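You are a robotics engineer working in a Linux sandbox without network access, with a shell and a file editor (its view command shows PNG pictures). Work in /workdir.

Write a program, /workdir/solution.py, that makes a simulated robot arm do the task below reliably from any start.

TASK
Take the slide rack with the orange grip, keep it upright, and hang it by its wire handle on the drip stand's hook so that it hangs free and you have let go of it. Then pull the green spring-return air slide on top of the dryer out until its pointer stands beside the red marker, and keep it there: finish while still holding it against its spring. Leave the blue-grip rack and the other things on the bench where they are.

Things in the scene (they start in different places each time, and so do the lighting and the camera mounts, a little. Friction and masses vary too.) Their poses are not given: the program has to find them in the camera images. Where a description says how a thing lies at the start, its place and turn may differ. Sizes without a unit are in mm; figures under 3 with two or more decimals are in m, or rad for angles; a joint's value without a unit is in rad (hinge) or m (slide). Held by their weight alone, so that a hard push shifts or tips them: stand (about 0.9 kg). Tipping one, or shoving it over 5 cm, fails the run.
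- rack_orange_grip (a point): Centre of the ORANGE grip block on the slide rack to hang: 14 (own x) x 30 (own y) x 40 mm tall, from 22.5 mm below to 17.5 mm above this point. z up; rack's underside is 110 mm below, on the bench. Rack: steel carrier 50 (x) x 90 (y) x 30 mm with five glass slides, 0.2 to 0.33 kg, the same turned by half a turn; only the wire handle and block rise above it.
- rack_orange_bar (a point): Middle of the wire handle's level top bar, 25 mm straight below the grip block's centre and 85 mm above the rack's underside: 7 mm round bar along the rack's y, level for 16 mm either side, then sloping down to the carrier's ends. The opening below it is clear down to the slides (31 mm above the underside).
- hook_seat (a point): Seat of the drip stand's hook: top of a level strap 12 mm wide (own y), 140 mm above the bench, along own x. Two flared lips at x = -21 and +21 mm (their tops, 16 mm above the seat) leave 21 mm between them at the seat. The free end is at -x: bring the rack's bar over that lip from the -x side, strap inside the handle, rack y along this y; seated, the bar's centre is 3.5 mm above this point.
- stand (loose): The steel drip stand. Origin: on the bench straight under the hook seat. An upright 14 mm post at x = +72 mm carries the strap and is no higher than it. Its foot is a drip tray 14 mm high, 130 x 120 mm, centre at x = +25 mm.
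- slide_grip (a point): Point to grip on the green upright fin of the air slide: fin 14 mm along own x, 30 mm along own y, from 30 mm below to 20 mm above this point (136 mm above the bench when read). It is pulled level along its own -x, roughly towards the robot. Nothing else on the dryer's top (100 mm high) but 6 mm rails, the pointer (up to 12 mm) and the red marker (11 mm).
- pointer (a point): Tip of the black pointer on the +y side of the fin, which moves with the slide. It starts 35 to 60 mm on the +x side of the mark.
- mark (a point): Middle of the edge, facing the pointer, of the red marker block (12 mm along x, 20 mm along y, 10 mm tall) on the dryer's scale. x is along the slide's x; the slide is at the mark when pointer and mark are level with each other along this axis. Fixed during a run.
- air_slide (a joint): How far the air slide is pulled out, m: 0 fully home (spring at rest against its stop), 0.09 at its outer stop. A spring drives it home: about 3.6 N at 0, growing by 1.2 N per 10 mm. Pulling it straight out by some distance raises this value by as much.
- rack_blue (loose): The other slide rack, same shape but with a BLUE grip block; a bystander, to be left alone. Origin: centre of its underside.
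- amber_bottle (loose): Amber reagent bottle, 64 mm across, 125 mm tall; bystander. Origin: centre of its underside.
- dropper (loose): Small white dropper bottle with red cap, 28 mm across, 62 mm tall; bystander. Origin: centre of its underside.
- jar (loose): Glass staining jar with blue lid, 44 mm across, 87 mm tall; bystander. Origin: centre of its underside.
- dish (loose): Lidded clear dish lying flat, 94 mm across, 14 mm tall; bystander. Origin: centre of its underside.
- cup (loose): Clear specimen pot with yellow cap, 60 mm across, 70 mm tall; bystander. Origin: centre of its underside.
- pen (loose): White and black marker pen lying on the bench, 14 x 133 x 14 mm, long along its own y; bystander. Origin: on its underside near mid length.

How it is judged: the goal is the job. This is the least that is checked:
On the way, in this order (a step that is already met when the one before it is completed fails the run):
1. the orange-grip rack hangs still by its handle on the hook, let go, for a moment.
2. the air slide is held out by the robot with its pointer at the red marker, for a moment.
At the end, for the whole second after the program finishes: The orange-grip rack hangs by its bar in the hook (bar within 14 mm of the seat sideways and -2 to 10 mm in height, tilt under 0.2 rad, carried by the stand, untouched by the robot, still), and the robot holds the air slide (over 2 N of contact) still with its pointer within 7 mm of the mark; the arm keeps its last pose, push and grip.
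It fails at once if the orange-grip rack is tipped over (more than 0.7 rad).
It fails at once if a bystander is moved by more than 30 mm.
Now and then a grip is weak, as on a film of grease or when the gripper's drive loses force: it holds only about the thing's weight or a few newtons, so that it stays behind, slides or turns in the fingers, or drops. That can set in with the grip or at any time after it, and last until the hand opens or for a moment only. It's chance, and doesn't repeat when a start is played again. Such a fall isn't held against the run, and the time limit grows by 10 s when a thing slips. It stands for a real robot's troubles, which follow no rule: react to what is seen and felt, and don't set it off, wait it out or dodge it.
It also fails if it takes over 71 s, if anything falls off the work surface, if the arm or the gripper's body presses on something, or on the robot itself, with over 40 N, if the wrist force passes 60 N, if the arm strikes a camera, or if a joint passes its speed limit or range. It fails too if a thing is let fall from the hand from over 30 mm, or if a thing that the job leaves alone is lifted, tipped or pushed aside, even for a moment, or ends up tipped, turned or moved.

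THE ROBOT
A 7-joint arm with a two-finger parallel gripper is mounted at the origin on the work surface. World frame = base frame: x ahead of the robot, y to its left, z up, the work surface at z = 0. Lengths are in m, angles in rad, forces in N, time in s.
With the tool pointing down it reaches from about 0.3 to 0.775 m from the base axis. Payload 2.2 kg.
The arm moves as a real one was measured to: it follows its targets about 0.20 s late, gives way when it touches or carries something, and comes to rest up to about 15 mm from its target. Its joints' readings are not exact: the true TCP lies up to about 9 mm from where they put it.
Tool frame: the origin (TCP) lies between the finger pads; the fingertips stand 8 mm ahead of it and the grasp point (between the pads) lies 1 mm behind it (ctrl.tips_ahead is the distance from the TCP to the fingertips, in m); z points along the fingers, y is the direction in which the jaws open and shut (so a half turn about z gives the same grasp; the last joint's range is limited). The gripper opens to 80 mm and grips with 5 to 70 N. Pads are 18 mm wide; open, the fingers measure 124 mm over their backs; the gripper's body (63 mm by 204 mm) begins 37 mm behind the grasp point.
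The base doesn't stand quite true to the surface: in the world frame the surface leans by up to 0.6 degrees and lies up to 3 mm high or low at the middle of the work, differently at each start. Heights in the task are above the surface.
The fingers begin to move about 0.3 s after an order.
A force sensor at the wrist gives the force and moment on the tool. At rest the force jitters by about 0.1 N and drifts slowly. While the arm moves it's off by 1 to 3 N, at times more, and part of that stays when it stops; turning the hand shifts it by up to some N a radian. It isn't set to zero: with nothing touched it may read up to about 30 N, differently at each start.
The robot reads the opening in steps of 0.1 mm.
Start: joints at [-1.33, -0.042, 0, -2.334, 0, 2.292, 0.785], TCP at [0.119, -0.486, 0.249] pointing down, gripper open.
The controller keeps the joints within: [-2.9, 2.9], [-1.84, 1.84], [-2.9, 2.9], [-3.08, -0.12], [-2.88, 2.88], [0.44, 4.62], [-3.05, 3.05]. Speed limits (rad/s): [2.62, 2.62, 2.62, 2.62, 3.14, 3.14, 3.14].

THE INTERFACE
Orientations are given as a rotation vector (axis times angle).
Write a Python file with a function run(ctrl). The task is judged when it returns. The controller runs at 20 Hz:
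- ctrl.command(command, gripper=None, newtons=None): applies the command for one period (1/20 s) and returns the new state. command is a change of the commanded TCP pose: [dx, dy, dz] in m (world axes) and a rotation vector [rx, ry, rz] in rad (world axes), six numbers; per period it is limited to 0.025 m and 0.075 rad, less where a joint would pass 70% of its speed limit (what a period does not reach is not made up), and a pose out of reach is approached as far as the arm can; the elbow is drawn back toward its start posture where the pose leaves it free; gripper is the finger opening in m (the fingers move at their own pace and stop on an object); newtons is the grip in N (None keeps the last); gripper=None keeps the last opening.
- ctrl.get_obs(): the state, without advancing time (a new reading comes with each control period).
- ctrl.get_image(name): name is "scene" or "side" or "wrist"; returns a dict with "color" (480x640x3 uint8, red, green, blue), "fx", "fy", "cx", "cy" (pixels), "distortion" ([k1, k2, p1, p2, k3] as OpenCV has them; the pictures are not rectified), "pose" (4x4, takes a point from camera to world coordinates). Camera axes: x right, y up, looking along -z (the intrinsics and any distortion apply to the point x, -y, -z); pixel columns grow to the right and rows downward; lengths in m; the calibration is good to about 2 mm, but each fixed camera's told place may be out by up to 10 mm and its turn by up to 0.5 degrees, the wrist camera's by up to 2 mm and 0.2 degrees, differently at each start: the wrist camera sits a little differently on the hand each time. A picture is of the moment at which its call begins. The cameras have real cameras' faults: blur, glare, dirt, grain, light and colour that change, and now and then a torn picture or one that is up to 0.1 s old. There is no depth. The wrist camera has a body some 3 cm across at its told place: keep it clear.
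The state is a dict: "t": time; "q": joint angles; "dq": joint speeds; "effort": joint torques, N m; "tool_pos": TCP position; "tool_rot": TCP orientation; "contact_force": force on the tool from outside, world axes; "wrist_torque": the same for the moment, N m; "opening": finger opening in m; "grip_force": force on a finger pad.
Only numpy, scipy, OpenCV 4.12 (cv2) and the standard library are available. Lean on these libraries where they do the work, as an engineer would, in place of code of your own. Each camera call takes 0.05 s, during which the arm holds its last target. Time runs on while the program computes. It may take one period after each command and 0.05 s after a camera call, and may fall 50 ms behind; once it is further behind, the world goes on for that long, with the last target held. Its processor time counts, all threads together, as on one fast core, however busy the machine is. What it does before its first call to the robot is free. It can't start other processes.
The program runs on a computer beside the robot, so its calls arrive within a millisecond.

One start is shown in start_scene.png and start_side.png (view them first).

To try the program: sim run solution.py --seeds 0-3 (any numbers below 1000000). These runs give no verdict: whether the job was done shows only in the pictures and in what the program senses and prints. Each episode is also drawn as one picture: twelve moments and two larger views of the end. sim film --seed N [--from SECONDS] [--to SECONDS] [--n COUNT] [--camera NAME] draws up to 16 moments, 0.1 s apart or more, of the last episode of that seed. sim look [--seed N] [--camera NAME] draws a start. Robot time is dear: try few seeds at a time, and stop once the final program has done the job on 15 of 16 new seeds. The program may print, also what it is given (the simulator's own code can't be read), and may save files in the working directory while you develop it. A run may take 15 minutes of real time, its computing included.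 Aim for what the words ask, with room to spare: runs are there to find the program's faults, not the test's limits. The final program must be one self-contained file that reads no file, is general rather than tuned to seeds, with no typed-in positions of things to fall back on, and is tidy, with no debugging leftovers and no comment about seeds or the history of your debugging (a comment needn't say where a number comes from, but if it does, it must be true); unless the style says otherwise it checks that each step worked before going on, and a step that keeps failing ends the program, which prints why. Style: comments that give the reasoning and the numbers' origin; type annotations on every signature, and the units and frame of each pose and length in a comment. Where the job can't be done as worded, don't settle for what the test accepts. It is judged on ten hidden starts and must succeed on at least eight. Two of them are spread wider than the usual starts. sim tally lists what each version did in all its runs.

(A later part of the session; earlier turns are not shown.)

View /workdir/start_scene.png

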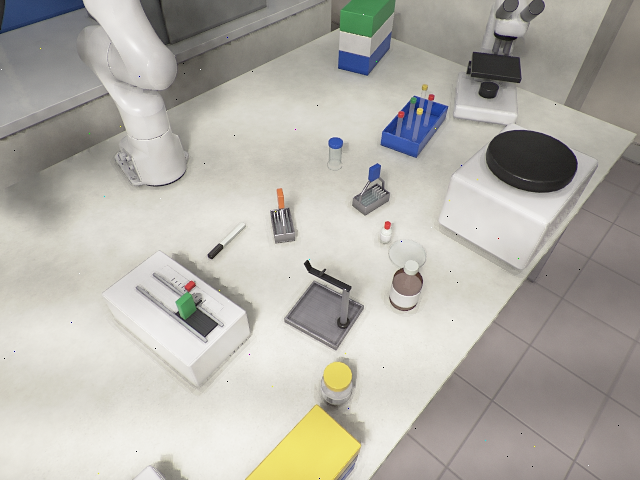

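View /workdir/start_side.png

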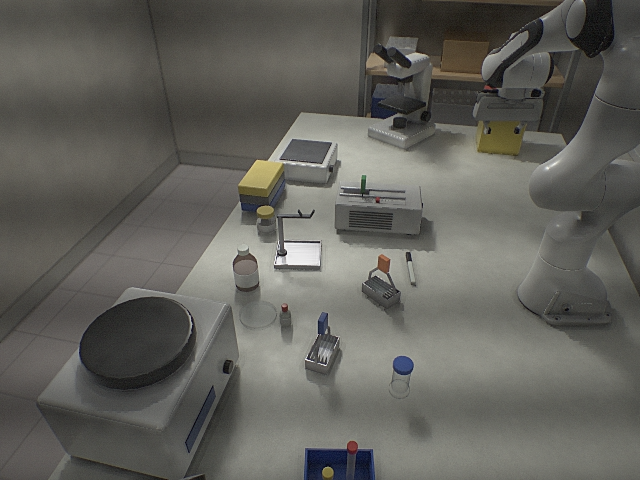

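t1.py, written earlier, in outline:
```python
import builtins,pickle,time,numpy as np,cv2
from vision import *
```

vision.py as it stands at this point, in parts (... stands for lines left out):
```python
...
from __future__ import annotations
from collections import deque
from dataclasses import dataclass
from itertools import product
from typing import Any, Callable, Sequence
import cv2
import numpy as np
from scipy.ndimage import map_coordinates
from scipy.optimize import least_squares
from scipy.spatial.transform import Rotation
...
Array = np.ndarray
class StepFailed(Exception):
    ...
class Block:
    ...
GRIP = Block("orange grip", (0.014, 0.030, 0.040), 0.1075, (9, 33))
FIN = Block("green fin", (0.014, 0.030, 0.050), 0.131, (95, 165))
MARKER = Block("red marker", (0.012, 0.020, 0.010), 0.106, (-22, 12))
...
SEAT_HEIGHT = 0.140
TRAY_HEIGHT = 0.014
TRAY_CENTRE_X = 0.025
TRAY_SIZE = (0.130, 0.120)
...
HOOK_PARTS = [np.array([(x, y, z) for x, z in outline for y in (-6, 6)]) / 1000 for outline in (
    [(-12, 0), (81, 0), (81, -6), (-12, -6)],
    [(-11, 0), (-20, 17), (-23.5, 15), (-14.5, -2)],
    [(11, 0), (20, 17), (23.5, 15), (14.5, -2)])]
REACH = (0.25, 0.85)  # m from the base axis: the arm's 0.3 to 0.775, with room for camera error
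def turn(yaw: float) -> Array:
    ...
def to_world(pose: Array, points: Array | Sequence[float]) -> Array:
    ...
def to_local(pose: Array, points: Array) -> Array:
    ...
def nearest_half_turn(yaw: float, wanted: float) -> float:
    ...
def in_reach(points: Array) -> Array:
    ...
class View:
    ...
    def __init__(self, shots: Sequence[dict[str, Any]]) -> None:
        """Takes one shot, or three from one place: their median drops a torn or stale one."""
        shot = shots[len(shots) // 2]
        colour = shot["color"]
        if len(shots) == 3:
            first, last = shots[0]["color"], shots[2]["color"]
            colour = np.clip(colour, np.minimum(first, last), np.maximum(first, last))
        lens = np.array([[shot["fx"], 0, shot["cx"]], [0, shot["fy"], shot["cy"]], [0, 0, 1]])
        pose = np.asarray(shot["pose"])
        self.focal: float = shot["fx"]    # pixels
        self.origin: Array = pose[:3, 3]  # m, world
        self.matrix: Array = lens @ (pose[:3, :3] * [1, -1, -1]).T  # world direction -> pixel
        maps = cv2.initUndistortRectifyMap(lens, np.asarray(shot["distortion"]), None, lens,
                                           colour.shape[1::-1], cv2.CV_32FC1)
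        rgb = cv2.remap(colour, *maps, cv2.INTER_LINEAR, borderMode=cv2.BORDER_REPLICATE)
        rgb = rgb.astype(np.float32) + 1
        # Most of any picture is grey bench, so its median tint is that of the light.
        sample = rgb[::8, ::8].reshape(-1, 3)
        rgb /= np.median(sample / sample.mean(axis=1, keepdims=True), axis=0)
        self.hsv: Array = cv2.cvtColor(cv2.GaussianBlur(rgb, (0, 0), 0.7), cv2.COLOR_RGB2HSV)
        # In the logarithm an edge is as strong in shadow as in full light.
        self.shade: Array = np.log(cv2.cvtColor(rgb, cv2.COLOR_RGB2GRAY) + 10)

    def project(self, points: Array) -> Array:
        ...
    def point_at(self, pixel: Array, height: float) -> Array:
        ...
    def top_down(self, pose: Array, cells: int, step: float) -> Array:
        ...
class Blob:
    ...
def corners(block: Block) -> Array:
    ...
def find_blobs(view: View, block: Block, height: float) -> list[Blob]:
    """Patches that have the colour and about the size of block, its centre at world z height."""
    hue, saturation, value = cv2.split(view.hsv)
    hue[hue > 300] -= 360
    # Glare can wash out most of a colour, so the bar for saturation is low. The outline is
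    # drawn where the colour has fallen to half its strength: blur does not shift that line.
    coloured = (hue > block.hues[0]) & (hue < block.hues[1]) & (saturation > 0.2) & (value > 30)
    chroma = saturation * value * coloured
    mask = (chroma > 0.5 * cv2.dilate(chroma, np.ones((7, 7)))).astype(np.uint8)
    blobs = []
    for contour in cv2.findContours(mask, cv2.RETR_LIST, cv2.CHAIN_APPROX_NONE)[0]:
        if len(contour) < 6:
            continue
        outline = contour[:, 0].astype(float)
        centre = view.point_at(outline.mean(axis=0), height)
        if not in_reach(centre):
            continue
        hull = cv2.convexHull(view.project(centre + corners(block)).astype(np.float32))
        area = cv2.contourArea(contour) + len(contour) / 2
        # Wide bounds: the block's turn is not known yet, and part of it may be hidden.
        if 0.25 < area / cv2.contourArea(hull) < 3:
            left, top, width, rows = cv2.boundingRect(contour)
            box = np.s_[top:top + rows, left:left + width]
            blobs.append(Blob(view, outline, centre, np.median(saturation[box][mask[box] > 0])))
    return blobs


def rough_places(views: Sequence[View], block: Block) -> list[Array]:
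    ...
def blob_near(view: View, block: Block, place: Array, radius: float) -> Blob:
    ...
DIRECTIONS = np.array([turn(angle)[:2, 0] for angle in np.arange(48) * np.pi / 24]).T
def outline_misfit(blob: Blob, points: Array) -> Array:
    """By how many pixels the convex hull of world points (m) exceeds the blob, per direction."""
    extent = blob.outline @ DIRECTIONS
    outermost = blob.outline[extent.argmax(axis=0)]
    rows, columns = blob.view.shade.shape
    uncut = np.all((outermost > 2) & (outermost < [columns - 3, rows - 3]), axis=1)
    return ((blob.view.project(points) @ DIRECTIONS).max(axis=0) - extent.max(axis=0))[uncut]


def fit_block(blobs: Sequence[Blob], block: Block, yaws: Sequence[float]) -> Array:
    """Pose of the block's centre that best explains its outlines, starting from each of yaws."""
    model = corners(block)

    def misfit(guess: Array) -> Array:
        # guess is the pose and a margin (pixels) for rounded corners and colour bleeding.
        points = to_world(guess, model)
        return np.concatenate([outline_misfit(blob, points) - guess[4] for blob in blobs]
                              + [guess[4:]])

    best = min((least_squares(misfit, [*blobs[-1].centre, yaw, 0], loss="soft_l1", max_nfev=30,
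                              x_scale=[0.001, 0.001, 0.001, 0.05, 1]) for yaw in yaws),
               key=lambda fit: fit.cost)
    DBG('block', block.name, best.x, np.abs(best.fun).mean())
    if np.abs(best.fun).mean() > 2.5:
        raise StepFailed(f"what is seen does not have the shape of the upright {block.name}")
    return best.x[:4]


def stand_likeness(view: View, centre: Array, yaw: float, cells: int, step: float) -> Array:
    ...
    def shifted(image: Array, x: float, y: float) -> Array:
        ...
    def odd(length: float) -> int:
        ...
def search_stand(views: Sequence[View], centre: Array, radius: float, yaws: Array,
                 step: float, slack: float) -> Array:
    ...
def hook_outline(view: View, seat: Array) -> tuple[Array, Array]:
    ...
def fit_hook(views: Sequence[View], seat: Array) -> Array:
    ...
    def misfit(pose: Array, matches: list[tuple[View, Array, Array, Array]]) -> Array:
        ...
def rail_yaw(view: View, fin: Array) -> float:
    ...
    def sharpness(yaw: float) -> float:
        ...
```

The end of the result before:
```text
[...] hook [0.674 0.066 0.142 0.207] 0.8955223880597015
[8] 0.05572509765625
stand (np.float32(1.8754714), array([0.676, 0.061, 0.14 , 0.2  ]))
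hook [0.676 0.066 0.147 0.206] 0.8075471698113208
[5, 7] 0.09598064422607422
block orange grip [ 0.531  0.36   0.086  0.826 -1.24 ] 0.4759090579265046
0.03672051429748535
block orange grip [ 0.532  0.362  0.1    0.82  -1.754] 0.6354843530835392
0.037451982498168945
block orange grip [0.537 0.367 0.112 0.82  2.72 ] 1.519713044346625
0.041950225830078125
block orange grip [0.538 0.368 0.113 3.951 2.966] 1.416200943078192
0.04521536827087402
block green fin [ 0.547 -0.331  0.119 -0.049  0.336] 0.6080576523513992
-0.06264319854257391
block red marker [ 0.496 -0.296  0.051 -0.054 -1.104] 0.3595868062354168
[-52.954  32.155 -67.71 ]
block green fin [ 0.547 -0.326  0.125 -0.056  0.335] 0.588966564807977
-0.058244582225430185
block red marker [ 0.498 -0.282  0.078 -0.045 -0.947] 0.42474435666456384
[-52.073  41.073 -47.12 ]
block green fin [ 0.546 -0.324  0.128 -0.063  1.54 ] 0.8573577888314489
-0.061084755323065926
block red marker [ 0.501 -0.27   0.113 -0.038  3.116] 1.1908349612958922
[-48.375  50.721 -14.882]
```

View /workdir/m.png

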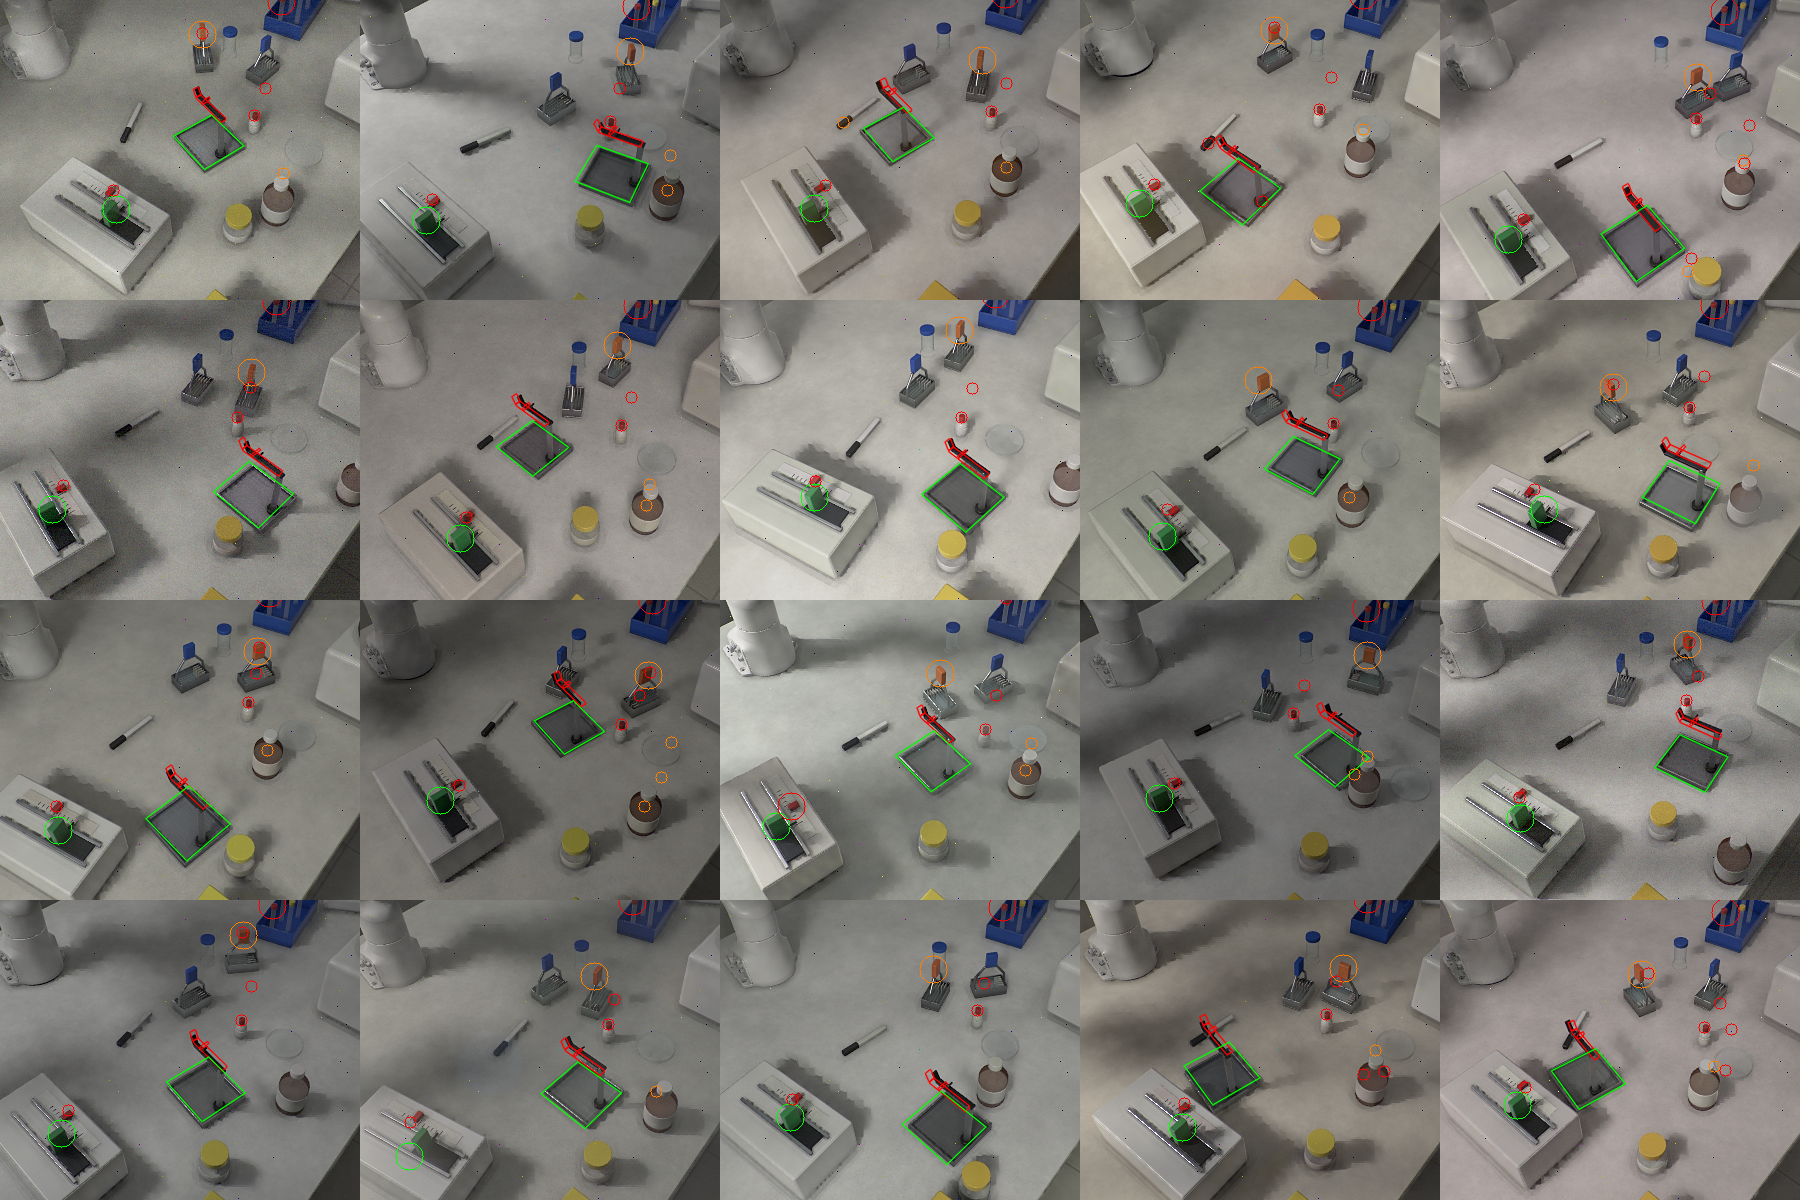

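```bash
cd /workdir; cat > t2.py <<'E'
from t1 import *
ims=pickle.load(open(f'data/fix16.pk','rb'));V=[View(ims[0::2]),View(ims[1::2])]
for v in V:
    print([(b.centre,b.saturation,len(b.outline)) for b in find_blobs(v,FIN,.131)])
print(V[0].hsv[342:356:2,166:176:3].reshape(7,-1))
ims,_=pickle.load(open('data/probe2.pk','rb'));W=[View([i]) for i in ims];I=[]
for blk,ix,p,y in [(GRIP,[9,10],[.53,.366,.1075],.8),(FIN,[3,4],[.54,-.304,.131],0),(MARKER,[3,4],[.5,-.26,.106],0)]:
    B=[blob_near(W[i],blk,np.array(p),.05) for i in ix];f=fit_block(B,blk,[y])
    for i,b in zip(ix,B):
        c=b.outline.mean(0).astype(int)-75
        im=cv2.resize(cv2.cvtColor(b.view.hsv,cv2.COLOR_HSV2BGR)[c[1]:c[1]+150,c[0]:c[0]+150]*1.3,None,fx=4,fy=4).clip(0,255).astype(np.uint8)
        for q in b.outline: cv2.circle(im,tuple(((q-c)*4+2).astype(int)),1,(255,0,0))
        cv2.polylines(im,[cv2.convexHull(((b.view.project(to_world(f,corners(blk)))-c)*4+2).astype(np.int32))],True,(0,255,255));I.append(im)
cv2.imwrite('m.png',np.vstack([np.hstack(I[0::2]),np.hstack(I[1::2])]))
E
python3 t2.py
```

View /workdir/m.png

```text
[]
[(array([ 0.584, -0.364,  0.131]), np.float32(0.3059864), 35)]
[[146.593   0.049 125.895 130.87    0.262 110.532 127.854   0.275 109.582 121.574   0.185  83.965]
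 [134.735   0.196 114.259 129.759   0.266 110.653 126.456   0.236 102.396 103.966   0.11   73.429]
 [128.151   0.247 112.172 127.009   0.245 110.155 120.872   0.146  80.484 104.027   0.12   74.395]
 [128.814   0.244 112.433 125.492   0.195  95.763 112.952   0.101  74.554 104.409   0.116  73.812]
 [129.375   0.216 110.089 118.532   0.121  80.358 112.405   0.103  76.119 104.963   0.121  75.156]
 [127.947   0.158  96.751 112.561   0.101  79.472 108.69    0.106  76.748 103.502   0.122  75.103]
 [135.361   0.091  97.475 115.392   0.089  79.82  109.681   0.094  77.138 104.996   0.102  74.694]]
block orange grip [0.537 0.367 0.112 0.82  2.72 ] 1.519713043271117
block green fin [ 0.546 -0.324  0.128 -0.063  1.54 ] 0.8573577888314489
block red marker [ 0.501 -0.27   0.113 -0.038  3.116] 1.1908349612958922
```

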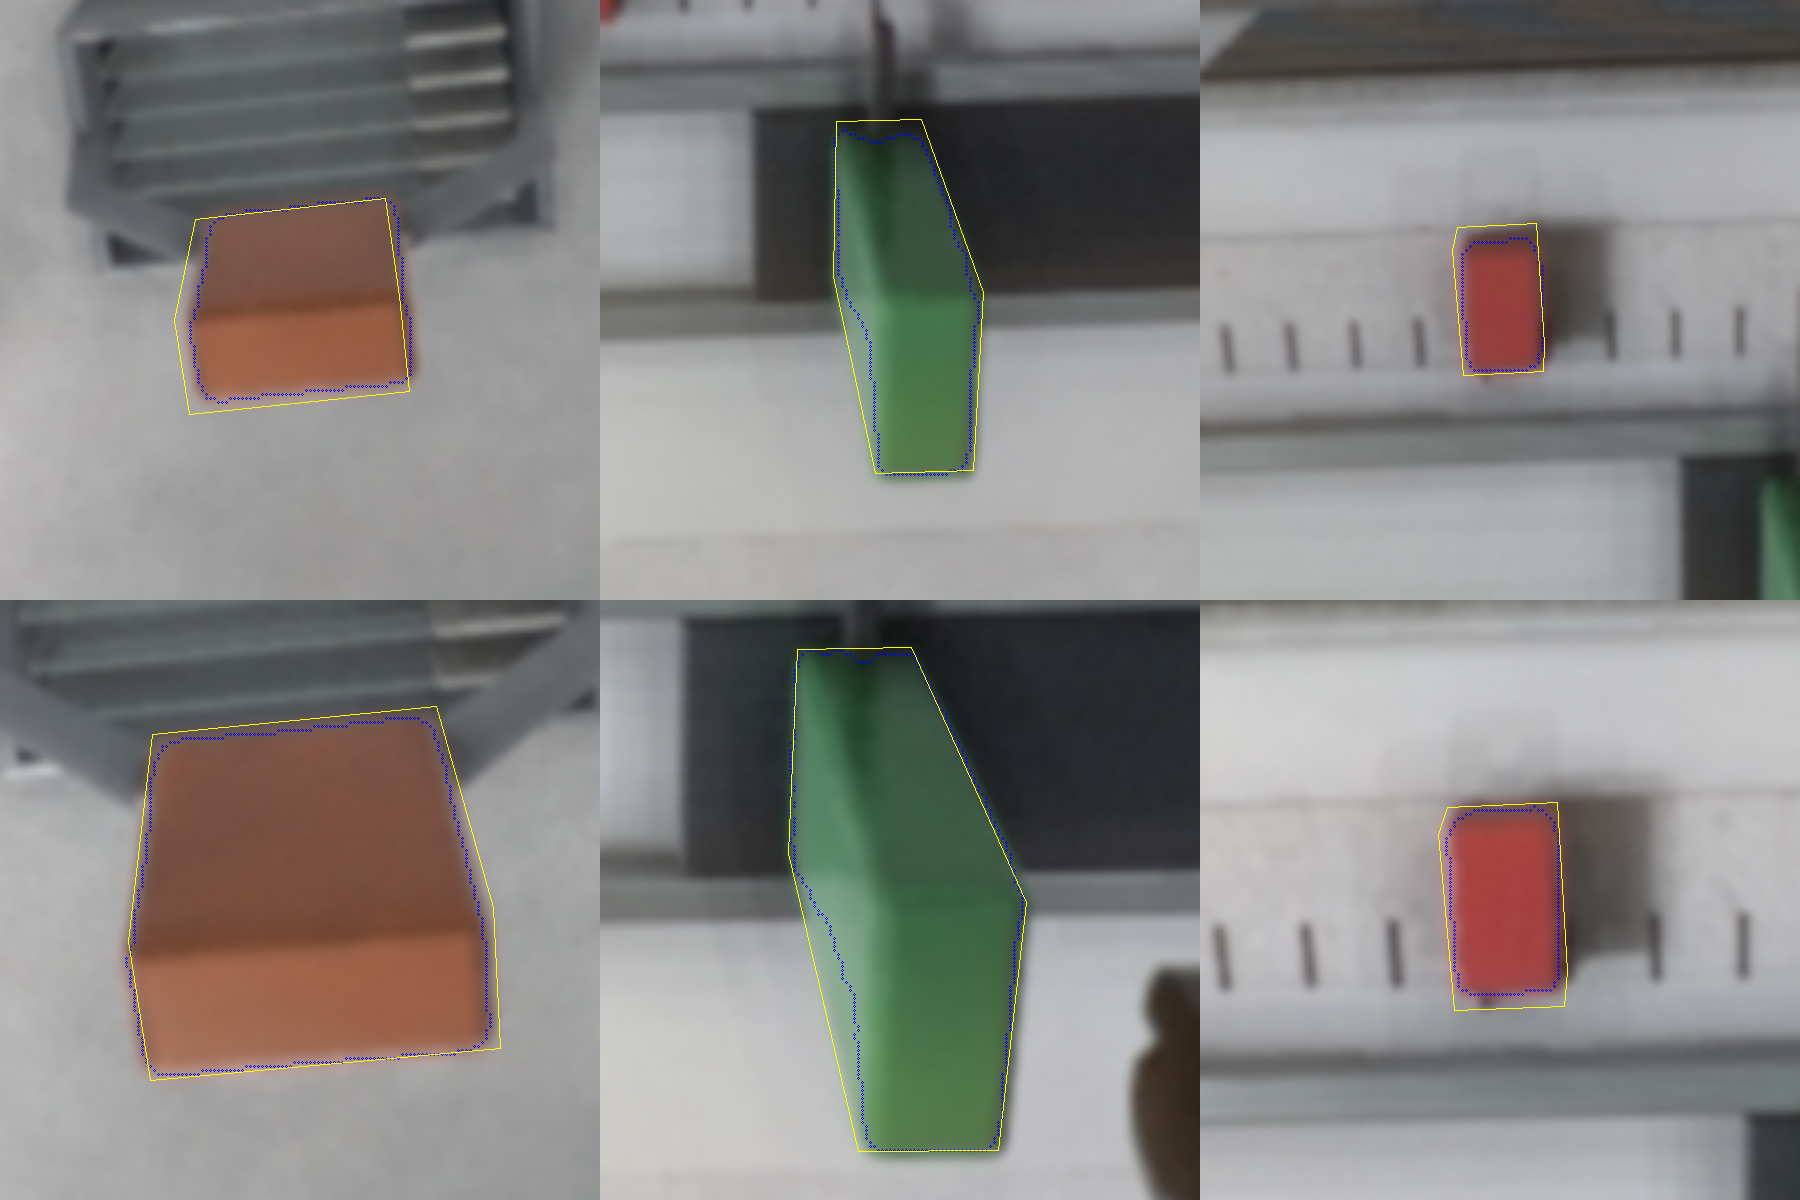

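```bash
cd /workdir; python3 - <<'E'
s=open('vision.py').read()
def rep(a,b):
    global s
    assert a in s,a
    s=s.replace(a,b)
rep('''        # Most of any picture is grey bench, so its median tint is that of the light.
        sample = rgb[::8, ::8].reshape(-1, 3)
        rgb /= np.median(sample / sample.mean(axis=1, keepdims=True), axis=0)
''','''        # Most of any picture is grey bench, so the median tint is that of the light. Tints
        # near it are kept, blurred, since the light's colour also varies across the picture.
        tint = cv2.resize(rgb, None, fx=1 / 8, fy=1 / 8, interpolation=cv2.INTER_AREA)
        tint /= tint.mean(axis=2, keepdims=True)
        usual = np.median(tint, axis=(0, 1))
        tint[np.abs(tint - usual).max(axis=2) > 0.12] = usual
        rgb /= cv2.resize(cv2.GaussianBlur(tint, (0, 0), 5), colour.shape[1::-1])
''')
rep("(saturation > 0.2) & (value > 30)","(saturation > 0.13) & (value > 25)")
rep('''def fit_block(blobs: Sequence[Blob], block: Block, yaws: Sequence[float]) -> Array:
    """Pose of the block's centre that best explains its outlines, starting from each of yaws."""
''','''def fit_block(blobs: Sequence[Blob], block: Block, yaws: Sequence[float]) -> Array:
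    """Pose of the block's centre that best explains its outlines, starting from each of yaws.

    One outline tells the distance poorly, so the height it was sought at is trusted then.
    """
    trust = 2000 if len(blobs) == 1 else 300  # pixels of misfit per m of height
''')
rep('''        # guess is the pose and a margin (pixels) for rounded corners and colour bleeding.
        points = to_world(guess, model)
        return np.concatenate([outline_misfit(blob, points) - guess[4] for blob in blobs]
                              + [guess[4:]])
''','''        # guess is the pose, then a margin (pixels) that varies with the picture's blur.
        points = to_world(guess, model)
        priors = [3 * guess[4], trust * (guess[2] - blobs[-1].centre[2])]
        return np.concatenate([*(outline_misfit(blob, points) - guess[4] for blob in blobs),
                               priors])
''')
rep('''    return ((blob.view.project(points) @ DIRECTIONS).max(axis=0) - extent.max(axis=0))[uncut]
''','''    rounding = 2.0  # pixels that blur and bevels take off a block's corners in wrist pictures
    expected = (blob.view.project(points) @ DIRECTIONS).max(axis=0) - rounding
    return (expected - extent.max(axis=0))[uncut]
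''')
rep("np.abs(best.fun).mean() > 2.5","np.abs(best.fun).mean() > 4")
s+='''

def pointer_gap(view: View, fin: Array, marker: Array) -> float:
    """How far (m) the pointer stands on the +x side of the mark, both read from one picture.

    fin is the pose of the fin at home; marker (m, world) is about where the marker is.
    """
    centre = fit_block([blob_near(view, MARKER, marker, 0.02)], MARKER, [fin[3]])[:3]
    # The pointer's top is 112 mm above the bench; in pictures it reaches 39 mm out along y.
    beside = to_world(fin, [to_local(fin, centre)[0], 0.031, 0.112 - FIN.height])
    step, cells = 0.0005, 50
    strip = view.top_down(np.append(beside, fin[3]), cells, step)[cells - 8:cells + 9]
    shade = cv2.blur(strip, (5, 1)).mean(axis=0)
    flank = 8  # cells: 4 mm from the middle of the thin pointer, the light ground shows
    darker = np.minimum(shade[:-2 * flank], shade[2 * flank:]) - shade[flank:-flank]
    DBG('pointer', darker.max(), (darker.argmax() + flank - cells) * step)
    if darker.max() < 0.1:
        raise StepFailed("the pointer is not seen near the marker")
    return float(darker.argmax() + flank - cells) * step
'''
open('vision.py','w').write(s)
E
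cat > task.py <<'E'


# --------------------------------------------------------------------------------------- arm

PERIOD = 0.05       # s, the controller's
LAG_PERIODS = 4     # The arm follows its targets 0.20 s late.
FAST, SLOW = 0.30, 0.07  # m/s, mean speeds in the open and near things
CLEAR_HEIGHT = 0.22      # m, TCP: the fingertips pass 5 cm over the hook's lips and the fin
BUMP_FORCE = 10.0        # N: well over the sensor's 3 N error in motion, far under the 40 N limit


class Arm:
    """Moves the downward-pointing hand. Positions are the TCP's; yaw is that of the tool's x.

    The wrist camera sits 8 cm out along the tool's x and looks back at the fingers.
    """

    def __init__(self, ctrl: Any) -> None:
        self.ctrl = ctrl
        self.state: dict[str, Any] = ctrl.get_obs()
        self.goal: Array = self.position  # m, world
        self.yaw: float = self.rotation.as_euler("ZYX")[0]
        self.forces: deque[Array] = deque([self.state["contact_force"]], maxlen=3)

    @property
    def position(self) -> Array:
        """Measured TCP: m, world."""
        return np.array(self.state["tool_pos"])

    @property
    def rotation(self) -> Rotation:
        """Measured turn from the tool frame to the world frame."""
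        return Rotation.from_rotvec(self.state["tool_rot"])

    @property
    def force(self) -> Array:
        """Smoothed wrist force: N, world axes. It has an unknown offset; use differences."""
        return np.mean(self.forces, axis=0)

    def step(self, change: Array | None = None, **gripper: float) -> None:
        """One period. change is that of the target: m and rad about the world axes."""
        self.state = self.ctrl.command(np.zeros(6) if change is None else change, **gripper)
        self.forces.append(self.state["contact_force"])

    def wait(self, seconds: float) -> None:
        for _ in range(round(seconds / PERIOD)):
            self.step()

    def error(self, position: Array, yaw: float) -> Array:
        """From the measured pose to the given one: m and rad about the world axes."""
        wanted = Rotation.from_euler("xz", [np.pi, yaw])
        return np.append(position - self.position, (wanted * self.rotation.inv()).as_rotvec())

    def move(self, position: Array, yaw: float | None = None, speed: float = FAST,
             stop: Callable[[], bool] | None = None, steer: bool = False) -> bool:
        """Goes straight to position (m, world); False if stop() ended the move early.

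        Joint friction drags the arm several mm off its line. steer takes that out on the way;
        it is not for use in contact, where it would only build up force.
        """
        travel = position - self.goal
        swing = 0.0 if yaw is None else yaw - self.yaw
        distance = np.linalg.norm(travel)
        # The cosine profile peaks at 1.57 times its mean speed, which keeps the turn under the
        # controller's 1.5 rad/s. The root holds the acceleration to 1 m/s^2.
        duration = max(distance / speed, abs(swing) / 0.85, np.sqrt(5 * distance), 0.2)
        shares = np.diff(-np.cos(np.linspace(0, np.pi, int(duration / PERIOD) + 2))) / 2
        recent = deque([(self.goal, self.yaw)] * LAG_PERIODS, maxlen=LAG_PERIODS)
        for share in np.append(shares, np.zeros(LAG_PERIODS)):
            change = np.append(travel, [0, 0, swing]) * share
            if steer:
                change += 0.1 * self.error(*recent[0])
            self.goal, self.yaw = self.goal + travel * share, self.yaw + swing * share
            recent.append((self.goal, self.yaw))
            self.step(change)
            if stop is not None and stop():
                # The target has run ahead of the lagging arm: take that lead back.
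                self.step(np.append(recent[0][0] - self.goal, np.zeros(3)))
                self.goal = recent[0][0]
                return False
        return True

    def settle(self) -> None:
        """Works off the arm's resting error, for at most a second. Not for use in contact."""
        for _ in range(20):
            error = self.error(self.goal, self.yaw)
            if np.linalg.norm(error[:3]) < 0.0012 and np.linalg.norm(error[3:]) < 0.015:
                break
            self.step(0.12 * error)  # 2.4 per second, which a 0.2 s lag leaves well damped
        DBG('settle', _, error * 1000)

    def approach(self, position: Array, what: str) -> None:
        """Goes slowly and exactly to position (m, world); backs out if it meets anything."""
        start, before = self.goal, self.force
        if not self.move(position, speed=SLOW, steer=True,
                         stop=lambda: np.linalg.norm(self.force - before) > BUMP_FORCE):
            self.move(start, speed=SLOW)
            raise StepFailed(f"something was in the way while {what}")
        self.settle()

    def travel(self, position: Array, yaw: float) -> None:
        """Goes to position (m, world), rising clear of the things on the bench first."""
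        if self.goal[2] < CLEAR_HEIGHT - 0.01:
            self.move(np.append(self.goal[:2], CLEAR_HEIGHT), steer=True)
        self.move(position, yaw)

    def set_jaws(self, opening: float, newtons: float = 40.0) -> float:
        """Orders an opening (m), waits until the fingers stop and returns their opening."""
        self.step(gripper=opening, newtons=newtons)
        self.wait(0.3)  # The fingers' dead time.
        recent = deque([np.inf], maxlen=4)
        for _ in range(40):
            self.step()
            recent.append(self.state["opening"])
            if max(recent) - min(recent) < 0.0003:
                break
        DBG('jaws', self.state["opening"], self.state["grip_force"], self.force)
        return self.state["opening"]

    def look(self, camera: str = "wrist") -> View:
        """A view taken at rest: a picture can be 0.1 s older than the pose told with it."""
        for _ in range(8):
            before = self.position
            self.step()
            if np.linalg.norm(self.position - before) < 0.0003:
                break
        return View([self.ctrl.get_image(camera) for _ in range(3)])


# -------------------------------------------------------------------------------------- steps

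BAR_BELOW_GRIP = 0.0225  # m, bar's centre under the middle of the grip block (25 - 2.5 mm)
BAR_RADIUS = 0.0035
JAWS_OPEN = 0.064        # m: 17 mm on each side of the grip block, and little wider than the rack
UP = np.array([0.0, 0.0, 1.0])


def survey(arm: Arm) -> list[View]:
    """Views of the two fixed cameras."""
    return [arm.look("scene"), arm.look("side")]


def measure_hook(arm: Arm, views: Sequence[View], attempt: int) -> Array:
    """Pose of the hook's seat, from wrist views taken on either side of the strap."""
    # Sought all over the bench ahead, with the free end anywhere in the half facing the robot.
    seat = search_stand(views, np.array([np.mean(REACH), 0]), 0.4, np.arange(-1.5, 1.51, 0.075),
                        step=0.003, slack=0.012)
    close = []
    for side in (-1, 1):
        # The hand is turned as it will be for hanging. From 40 mm aside the strap is seen
        # against the plain floor of the tray. A new attempt looks from a new place.
        arm.travel(to_world(seat, [-0.005 - 0.015 * attempt, side * 0.04, 0.085]), seat[3])
        close.append(arm.look())
        seat = search_stand(close, seat[:2], 0.04, seat[3] + np.arange(-0.2, 0.21, 0.025),
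                            step=0.0015, slack=0.003)
    return fit_hook(close, seat)


def measure_block(arm: Arm, block: Block, places: Sequence[Array], facing: float,
                  hand_turn: float) -> tuple[Array, View]:
    """Finds the block at one of places (m, world) and leaves the hand just above it.

    Returns its pose, with the yaw nearest to facing, and the last view. The hand's yaw is the
    block's plus hand_turn. A view from straight above gives x and y whatever the height; the
    slanted view from over the block then gives the height.
    """
    for place in places[:3]:
        yaw = facing + hand_turn
        arm.travel(np.append(place[:2], CLEAR_HEIGHT + 0.01) - turn(yaw) @ [0.05, 0, 0], yaw)
        try:
            above = blob_near(arm.look(), block, place, 0.08)
            pose = fit_block([above], block, np.arange(4) * np.pi / 4)
        except StepFailed:
            continue
        pose[3] = nearest_half_turn(pose[3], facing)
        arm.move(pose[:3] + (block.size[2] / 2 + 0.04) * UP, pose[3] + hand_turn)
        arm.settle()
        view = arm.look()
        return fit_block([above, blob_near(view, block, pose[:3], 0.03)], block, [pose[3]]), view
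    raise StepFailed(f"the {block.name} is not seen standing upright within reach")


def bar_in_hand(arm: Arm) -> Array:
    """From the TCP to the middle of the held rack's bar (m, world axes), as the camera sees it.

    The jaws leave the block free only to slide between the pads and to tilt about their axis.
    """
    if abs(arm.state["opening"] - GRIP.size[1]) > 0.004:
        raise StepFailed("the rack is not between the fingers")
    blob = blob_near(arm.look(), GRIP, arm.position, 0.04)

    def placed(guess: Array, points: Array) -> Array:
        # guess is the block's centre from the TCP (m, axes turned by the hand's yaw) and its tilt.
        tilted = Rotation.from_euler("y", guess[3]).apply(points)
        return to_world(np.append(arm.position, arm.yaw), tilted + guess[:3])

    def misfit(guess: Array) -> Array:
        # Weights in pixels per m and per rad: gravity keeps it upright and slides it only down.
        return np.append(outline_misfit(blob, placed(guess, corners(GRIP))),
                         guess * [1000, 0, 200, 30])

    fit = least_squares(misfit, np.zeros(4), loss="soft_l1", x_scale=[0.001, 0.001, 0.001, 0.03])
    DBG('inhand', fit.x * 1000, np.abs(fit.fun).mean(), arm.force)
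    return placed(fit.x, -BAR_BELOW_GRIP * UP) - arm.position


def pick_rack(arm: Arm, places: Sequence[Array], seat: Array) -> Array:
    rack, _ = measure_block(arm, GRIP, places, seat[3], 0.0)
    arm.approach(rack[:3] + 0.002 * UP, "reaching for the rack")
    arm.set_jaws(0.0)
    bar_in_hand(arm)
    arm.move(arm.goal + 0.02 * UP, speed=SLOW)
    bar_in_hand(arm)
    return rack


def hang_rack(arm: Arm, seat: Array) -> None:
    arm.move(np.append(arm.goal[:2], 0.285))
    entry = to_world(seat, [-0.062, 0, 0.034])
    arm.move(np.append(entry[:2], 0.285), seat[3], speed=0.2)
    arm.settle()
    bar = bar_in_hand(arm)
    arm.approach(entry - bar, "lowering the rack in front of the hook")
    bar = bar_in_hand(arm)
    arm.approach(to_world(seat, [0, 0, 0.034]) - bar, "bringing the handle over the hook")
    bar = bar_in_hand(arm)
    before = arm.force
    seated = seat[:3] + BAR_RADIUS * UP - bar
    r = arm.move(seated - 0.012 * UP, speed=0.02, steer=True, stop=lambda: arm.force[2] - before[2] > 3.5)
    arm.wait(0.3)
    DBG('seated', r, (arm.position - seated) * 1000, arm.force - before)
    bar_in_hand(arm)
    arm.set_jaws(JAWS_OPEN)
    arm.move(arm.goal + 0.055 * UP, steer=True)
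    for i in range(3):
        hung = fit_block([blob_near(arm.look(), GRIP, seat[:3] + 0.026 * UP, 0.03)], GRIP, [seat[3]])
        DBG('hung', to_local(seat, hung[:3]) * 1000, hung[3] - seat[3])


def pull_slide(arm: Arm, places: Sequence[Array]) -> None:
    fin, view = measure_block(arm, FIN, places, 0.0, np.pi / 2)
    fin[3] = rail_yaw(view, fin)
    expected = to_world(fin, [-0.0475, 0.05, MARKER.height - FIN.height])
    marker = fit_block([blob_near(view, MARKER, expected, 0.04)], MARKER, [fin[3]])[:3]
    DBG('marker', to_local(fin, marker) * 1000, fin)
    arm.move(np.append(fin[:2], arm.goal[2]), fin[3] + np.pi / 2)
    arm.approach(fin[:3] + 0.003 * UP, "reaching for the fin")
    arm.set_jaws(0.0)
    out = turn(fin[3]) @ [-1, 0, 0]
    arm.move(arm.goal - out * to_local(fin, marker)[0], speed=0.04)
    for _ in range(6):
        gap = pointer_gap(arm.look(), fin, marker)
        DBG('gap', gap, to_local(fin, arm.position) * 1000, arm.force, arm.state['opening'])
        if abs(gap) > 0.0015:
            arm.move(arm.goal + out * gap, speed=0.04)
        else:
            arm.wait(0.3)


def run(ctrl: Any) -> None:
    arm = Arm(ctrl)
    arm.step(gripper=JAWS_OPEN)
    views = survey(arm)
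    seat = measure_hook(arm, views, 0)
    pick_rack(arm, rough_places(views, GRIP), seat)
    hang_rack(arm, seat)
    pull_slide(arm, rough_places(views, FIN))
E
cat > wrap.py <<'E'


import pickle, traceback
np.set_printoptions(precision=4,suppress=True,linewidth=170)
_L=[];_I=[]
def DBG(*a): print('%.2f'%(_L[-1]['t'] if _L else 0),*[np.round(x,4 if np.abs(x).max()<1 else 3) if isinstance(x,(float,np.floating,np.ndarray)) else x for x in a])
_run=run
class _C:
    def __init__(s,c): s.c=c; s.tips_ahead=c.tips_ahead
    def get_obs(s): return s.c.get_obs()
    def command(s,*a,**k):
        o=s.c.command(*a,**k); _L.append(dict(o,cmd=a[0],k=k)); return o
    def get_image(s,n):
        i=s.c.get_image(n); _I.append(dict(i,name=n,t=_L[-1]['t'] if _L else 0,obs=_L[-1] if _L else None)); return i
def run(ctrl):
    try: _run(_C(ctrl))
    except Exception: print(traceback.format_exc())
    k='%06d'%(int(abs(_I[0]['pose'][0,3])*1e7)%1000000)
    pickle.dump((_I,_L),open(f'data/r_{k}.pk','wb')); print('KEY',k)
E
cat > go.sh <<'E'
#!/bin/bash
cd /workdir; cat vision.py task.py wrap.py > dev.py
sim run dev.py --seeds $1 > last.log 2>&1; cat last.log >> all.log
python3 - <<'P'
import re,os
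for s,k in re.findall(r'seed (\d+): .*?KEY (\d+)',open('last.log').read(),re.S): os.rename(f'data/r_{k}.pk',f'data/run{s}.pk')
P
E
cat > show.py <<'E'
import sys,pickle,cv2,numpy as np
I,L=pickle.load(open(f'data/run{sys.argv[1]}.pk','rb'))
a,b=(float(x) for x in sys.argv[2:4]) if len(sys.argv)>2 else (0,999)
D={i['t']:i for i in I if i['name']=='wrist' and a<=i['t']<=b};O=[]
for t,i in D.items():
    m=cv2.resize(i['color'][...,::-1],(400,300),interpolation=cv2.INTER_AREA);cv2.putText(m,'%.2f'%t,(5,20),0,.7,(0,255,255),2);O.append(m)
O+=[O[0]*0]*(-len(O)%4)
cv2.imwrite('m.png',np.vstack([np.hstack(O[i:i+4]) for i in range(0,len(O),4)]))
E
chmod +x go.sh; python3 t1.py | grep -v '^stand' | cut -c1-90; ./go.sh 1; cat last.log; python3 show.py 1
```

View /workdir/m.png

```text
0 [(3, array([0.333, 0.303])), (1, array([ 0.583, -0.238])), (6, array([0.408, 0.582]))] 0
1 [(4, array([0.531, 0.366])), (1, array([ 0.543, -0.308])), (7, array([0.42 , 0.567]))] 0
2 [(5, array([0.546, 0.289])), (1, array([ 0.573, -0.274])), (7, array([0.42 , 0.578]))] 0
3 [(4, array([0.337, 0.261])), (1, array([ 0.519, -0.32 ])), (12, array([0.421, 0.561]))] 
4 [(6, array([0.531, 0.281])), (1, array([ 0.558, -0.318])), (10, array([0.41 , 0.574]))] 
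5 [(1, array([0.551, 0.253])), (1, array([ 0.514, -0.319])), (5, array([0.415, 0.565]))] 0
6 [(6, array([0.484, 0.372])), (1, array([ 0.611, -0.297])), (5, array([0.416, 0.573]))] 0
7 [(2, array([0.431, 0.366])), (1, array([ 0.533, -0.25 ])), (5, array([0.414, 0.576]))] 0
8 [(3, array([0.412, 0.103])), (1, array([ 0.602, -0.324])), (8, array([0.427, 0.552]))] 0
9 [(2, array([0.429, 0.12 ])), (1, array([ 0.579, -0.227])), (9, array([0.415, 0.579]))] 0
10 [(3, array([0.542, 0.336])), (1, array([ 0.562, -0.313])), (6, array([0.419, 0.58 ]))] 
11 [(4, array([0.596, 0.288])), (1, array([ 0.528, -0.275])), (8, array([0.419, 0.558]))] 
12 [(4, array([0.491, 0.186])), (1, array([ 0.55 , -0.339])), (7, array([ 0.523, -0.289]))
13 [(3, array([0.548, 0.383])), (1, array([ 0.514, -0.269])), (8, array([0.417, 0.566]))] 
14 [(1, array([0.476, 0.353])), (1, array([ 0.575, -0.287])), (6, array([0.415, 0.573]))] 
15 [(3, array([0.439, 0.388])), (1, array([ 0.565, -0.33 ])), (6, array([0.417, 0.571]))] 
16 [(2, array([0.538, 0.225])), (1, array([ 0.584, -0.364])), (7, array([0.425, 0.565]))] 
17 [(2, array([0.444, 0.21 ])), (1, array([ 0.535, -0.317])), (6, array([0.416, 0.566]))] 
18 [(3, array([0.553, 0.275])), (1, array([ 0.609, -0.28 ])), (9, array([0.423, 0.573]))] 
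19 [(4, array([0.425, 0.185])), (1, array([ 0.543, -0.274])), (9, array([0.415, 0.571]))] 
hook [0.675 0.064 0.144 0.2  ] 0.8263888888888888
[5, 6] 0.09155797958374023
hook [0.674 0.066 0.143 0.206] 0.7824427480916031
[7, 8] 0.08611440658569336
hook [0.676 0.064 0.143 0.204] 0.9632352941176471
[5] 0.04572010040283203
hook [0.673 0.064 0.141 0.203] 1.0
[7] 0.04424881935119629
hook [0.674 0.066 0.142 0.207] 0.8955223880597015
[8] 0.04891490936279297
hook [0.676 0.066 0.147 0.206] 0.8075471698113208
[5, 7] 0.08135819435119629
block orange grip [ 0.538  0.366  0.108  0.822 -0.381] 0.5863716676230815
0.018316268920898438
block orange grip [ 0.535  0.365  0.108  0.819 -0.913] 0.7342744858108032
0.02694392204284668
block orange grip [0.537 0.367 0.112 0.82  0.484] 1.5224323929824648
0.036255598068237305
block orange grip [0.538 0.368 0.113 0.81  0.825] 1.4241536932838097
0.04330873489379883
block green fin [ 0.546 -0.323  0.131 -0.076  0.227] 0.6915847122989959
-0.06214515318018522
block red marker [ 0.501 -0.274  0.106 -0.044  0.287] 0.6205298703498106
[-47.833  46.035 -24.832]
block green fin [ 0.546 -0.322  0.131 -0.071 -0.065] 0.6159965445559181
-0.06141260019220264
block red marker [ 0.5   -0.272  0.106 -0.039  0.397] 0.65941338766054
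[-48.654  46.314 -25.072]
block green fin [ 0.546 -0.323  0.13  -0.081 -0.177] 0.9333768729250385
-0.05937973490670714
block red marker [ 0.501 -0.272  0.109 -0.042  0.574] 1.1607960941012025
[-48.188  47.941 -21.011]
seed 1: ran (41.12 s, 0.57 s of it while the program computed)
  peaks (forces smoothed over 0.04 s; joint_speed as a share of its limit): {'wrist_N': 9.95, 'joint_speed': 0.62}
  printed:
    0.30 stand (np.float32(2.036382), array([0.6641, 0.0661, 0.14  , 0.225 ]))
    4.11 stand (np.float32(0.9300525), array([0.6735, 0.065 , 0.14  , 0.2   ]))
    5.16 stand (np.float32(1.9735485), array([0.6735, 0.065 , 0.14  , 0.2   ]))
    5.16 hook [0.675  0.0664 0.1445 0.2085] 0.8909
    7.17 block orange grip [ 0.5382  0.3674  0.1075  0.8118 -0.771 ] 0.6468
    9.07 settle 16 [-0.101  0.28  -0.786  6.822  2.946 -5.953]
    9.32 block orange grip [0.5382 0.3679 0.1132 0.8226 0.6441] 1.393
    11.42 settle 19 [-3.931 -2.776 -0.416 -6.197  8.611  0.132]
    12.27 jaws 0.0297 39.974 [ 1.365 -7.251 -4.42 ]
    12.32 inhand [ -5.177   0.513  -3.053 132.776] 0.9781 [ 1.365 -7.262 -4.359]
    13.22 inhand [-6.979  0.54  -2.863 13.677] 1.04 [ 1.31  -7.101 -5.581]
    17.07 settle 15 [ 0.989  0.157 -0.498  1.03   0.413 -0.682]
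    17.12 inhand [ -4.422   0.362  -2.615 156.895] 1.029 [ 1.619 -7.763 -6.206]
    19.67 settle 19 [-2.116 -1.079  0.208 -8.864  6.585  1.482]
    19.72 inhand [-5.465  0.334 -0.935 26.491] 1.233 [ 1.359 -7.798 -6.047]
    21.97 settle 19 [-7.537 -0.573  2.123  0.631  0.543  0.405]
    22.32 inhand [-4.236  0.614 -3.067 55.217] 4.059 [ 2.042 -7.816 -6.069]
    24.42 seated False [-3.114 -0.156 -0.346] [-1.04   0.064  3.629]
    24.47 inhand [-5.798  0.272 -2.61  11.758] 3.247 [ 0.985 -7.685 -2.367]
    25.57 jaws 0.064 0.0 [ 1.692 -7.595 -4.116]
    26.52 block orange grip [0.6716 0.0647 0.1696 0.2029 0.7413] 0.958
    26.52 hung [-3.705 -0.925 25.139] -0.0056
    26.77 block orange grip [0.6716 0.0647 0.1696 0.1955 0.7269] 0.9395
    26.77 hung [-3.663 -0.946 25.139] -0.013
    26.97 block orange grip [0.6716 0.0647 0.1696 0.1944 0.7431] 0.9071
    26.97 hung [-3.68  -0.961 25.141] -0.0141
    29.27 block green fin [ 0.545 -0.32   0.131  3.058  0.495] 0.7437
    31.02 settle 17 [ 0.994 -0.413 -0.462 -0.91   0.859  1.486]
    31.12 block green fin [ 0.5447 -0.3193  0.132  -0.0846  0.8242] 0.9651
    31.12 block red marker [ 0.4999 -0.2712  0.1069 -0.08    0.4024] 0.5733
    31.12 marker [-47.526  45.353 -25.116] [ 0.5447 -0.3193  0.132  -0.0586]
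    33.82 settle 19 [-2.282  0.713  0.348  4.351  9.347 -0.569]
    34.82 jaws 0.0139 39.989 [ 3.531 -9.599 -9.562]
    36.27 block red marker [ 0.5001 -0.2702  0.1065 -0.0266  0.2661] 0.6969
    36.27 pointer 0.6133 0.0175
    36.27 gap 0.0175 [-29.524  -1.02    3.148] [ 7.486 -7.882 -7.083] 0.0139
    37.22 block red marker [ 0.5009 -0.2704  0.1065 -0.0847  0.0938] 0.8251
    37.22 pointer 0.6473 0.002
    37.22 gap 0.002 [-44.449  -1.146   3.177] [ 9.601 -8.38  -7.49 ] 0.0139
    37.87 block red marker [ 0.5009 -0.2704  0.1066 -0.0803  0.0124] 0.8076
    37.87 pointer 0.6487 0.0005
    37.87 gap 0.0005 [-45.877  -1.165   3.178] [ 9.766 -8.486 -7.439] 0.0139
    38.37 block red marker [ 0.5009 -0.2704  0.1066 -0.0862  0.0017] 0.7606
    38.37 pointer 0.6437 0.0005
    38.37 gap 0.0005 [-46.056  -1.168   3.177] [ 9.721 -8.342 -7.331] 0.0139
    38.87 block red marker [ 0.501  -0.2704  0.1065 -0.0839  0.0829] 0.8373
    38.87 pointer 0.6381 0.0005
    38.87 gap 0.0005 [-46.071  -1.169   3.179] [ 9.916 -8.239 -7.309] 0.0139
    39.37 block red marker [ 0.5009 -0.2704  0.1066 -0.084   0.0411] 0.7607
    39.37 pointer 0.638 0.0005
    39.37 gap 0.0005 [-46.097  -1.171   3.18 ] [ 9.954 -8.283 -7.283] 0.0139
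    KEY 292021
seed 1 drawn, picture: /workdir/pics/film_23_1.png
1 run
```

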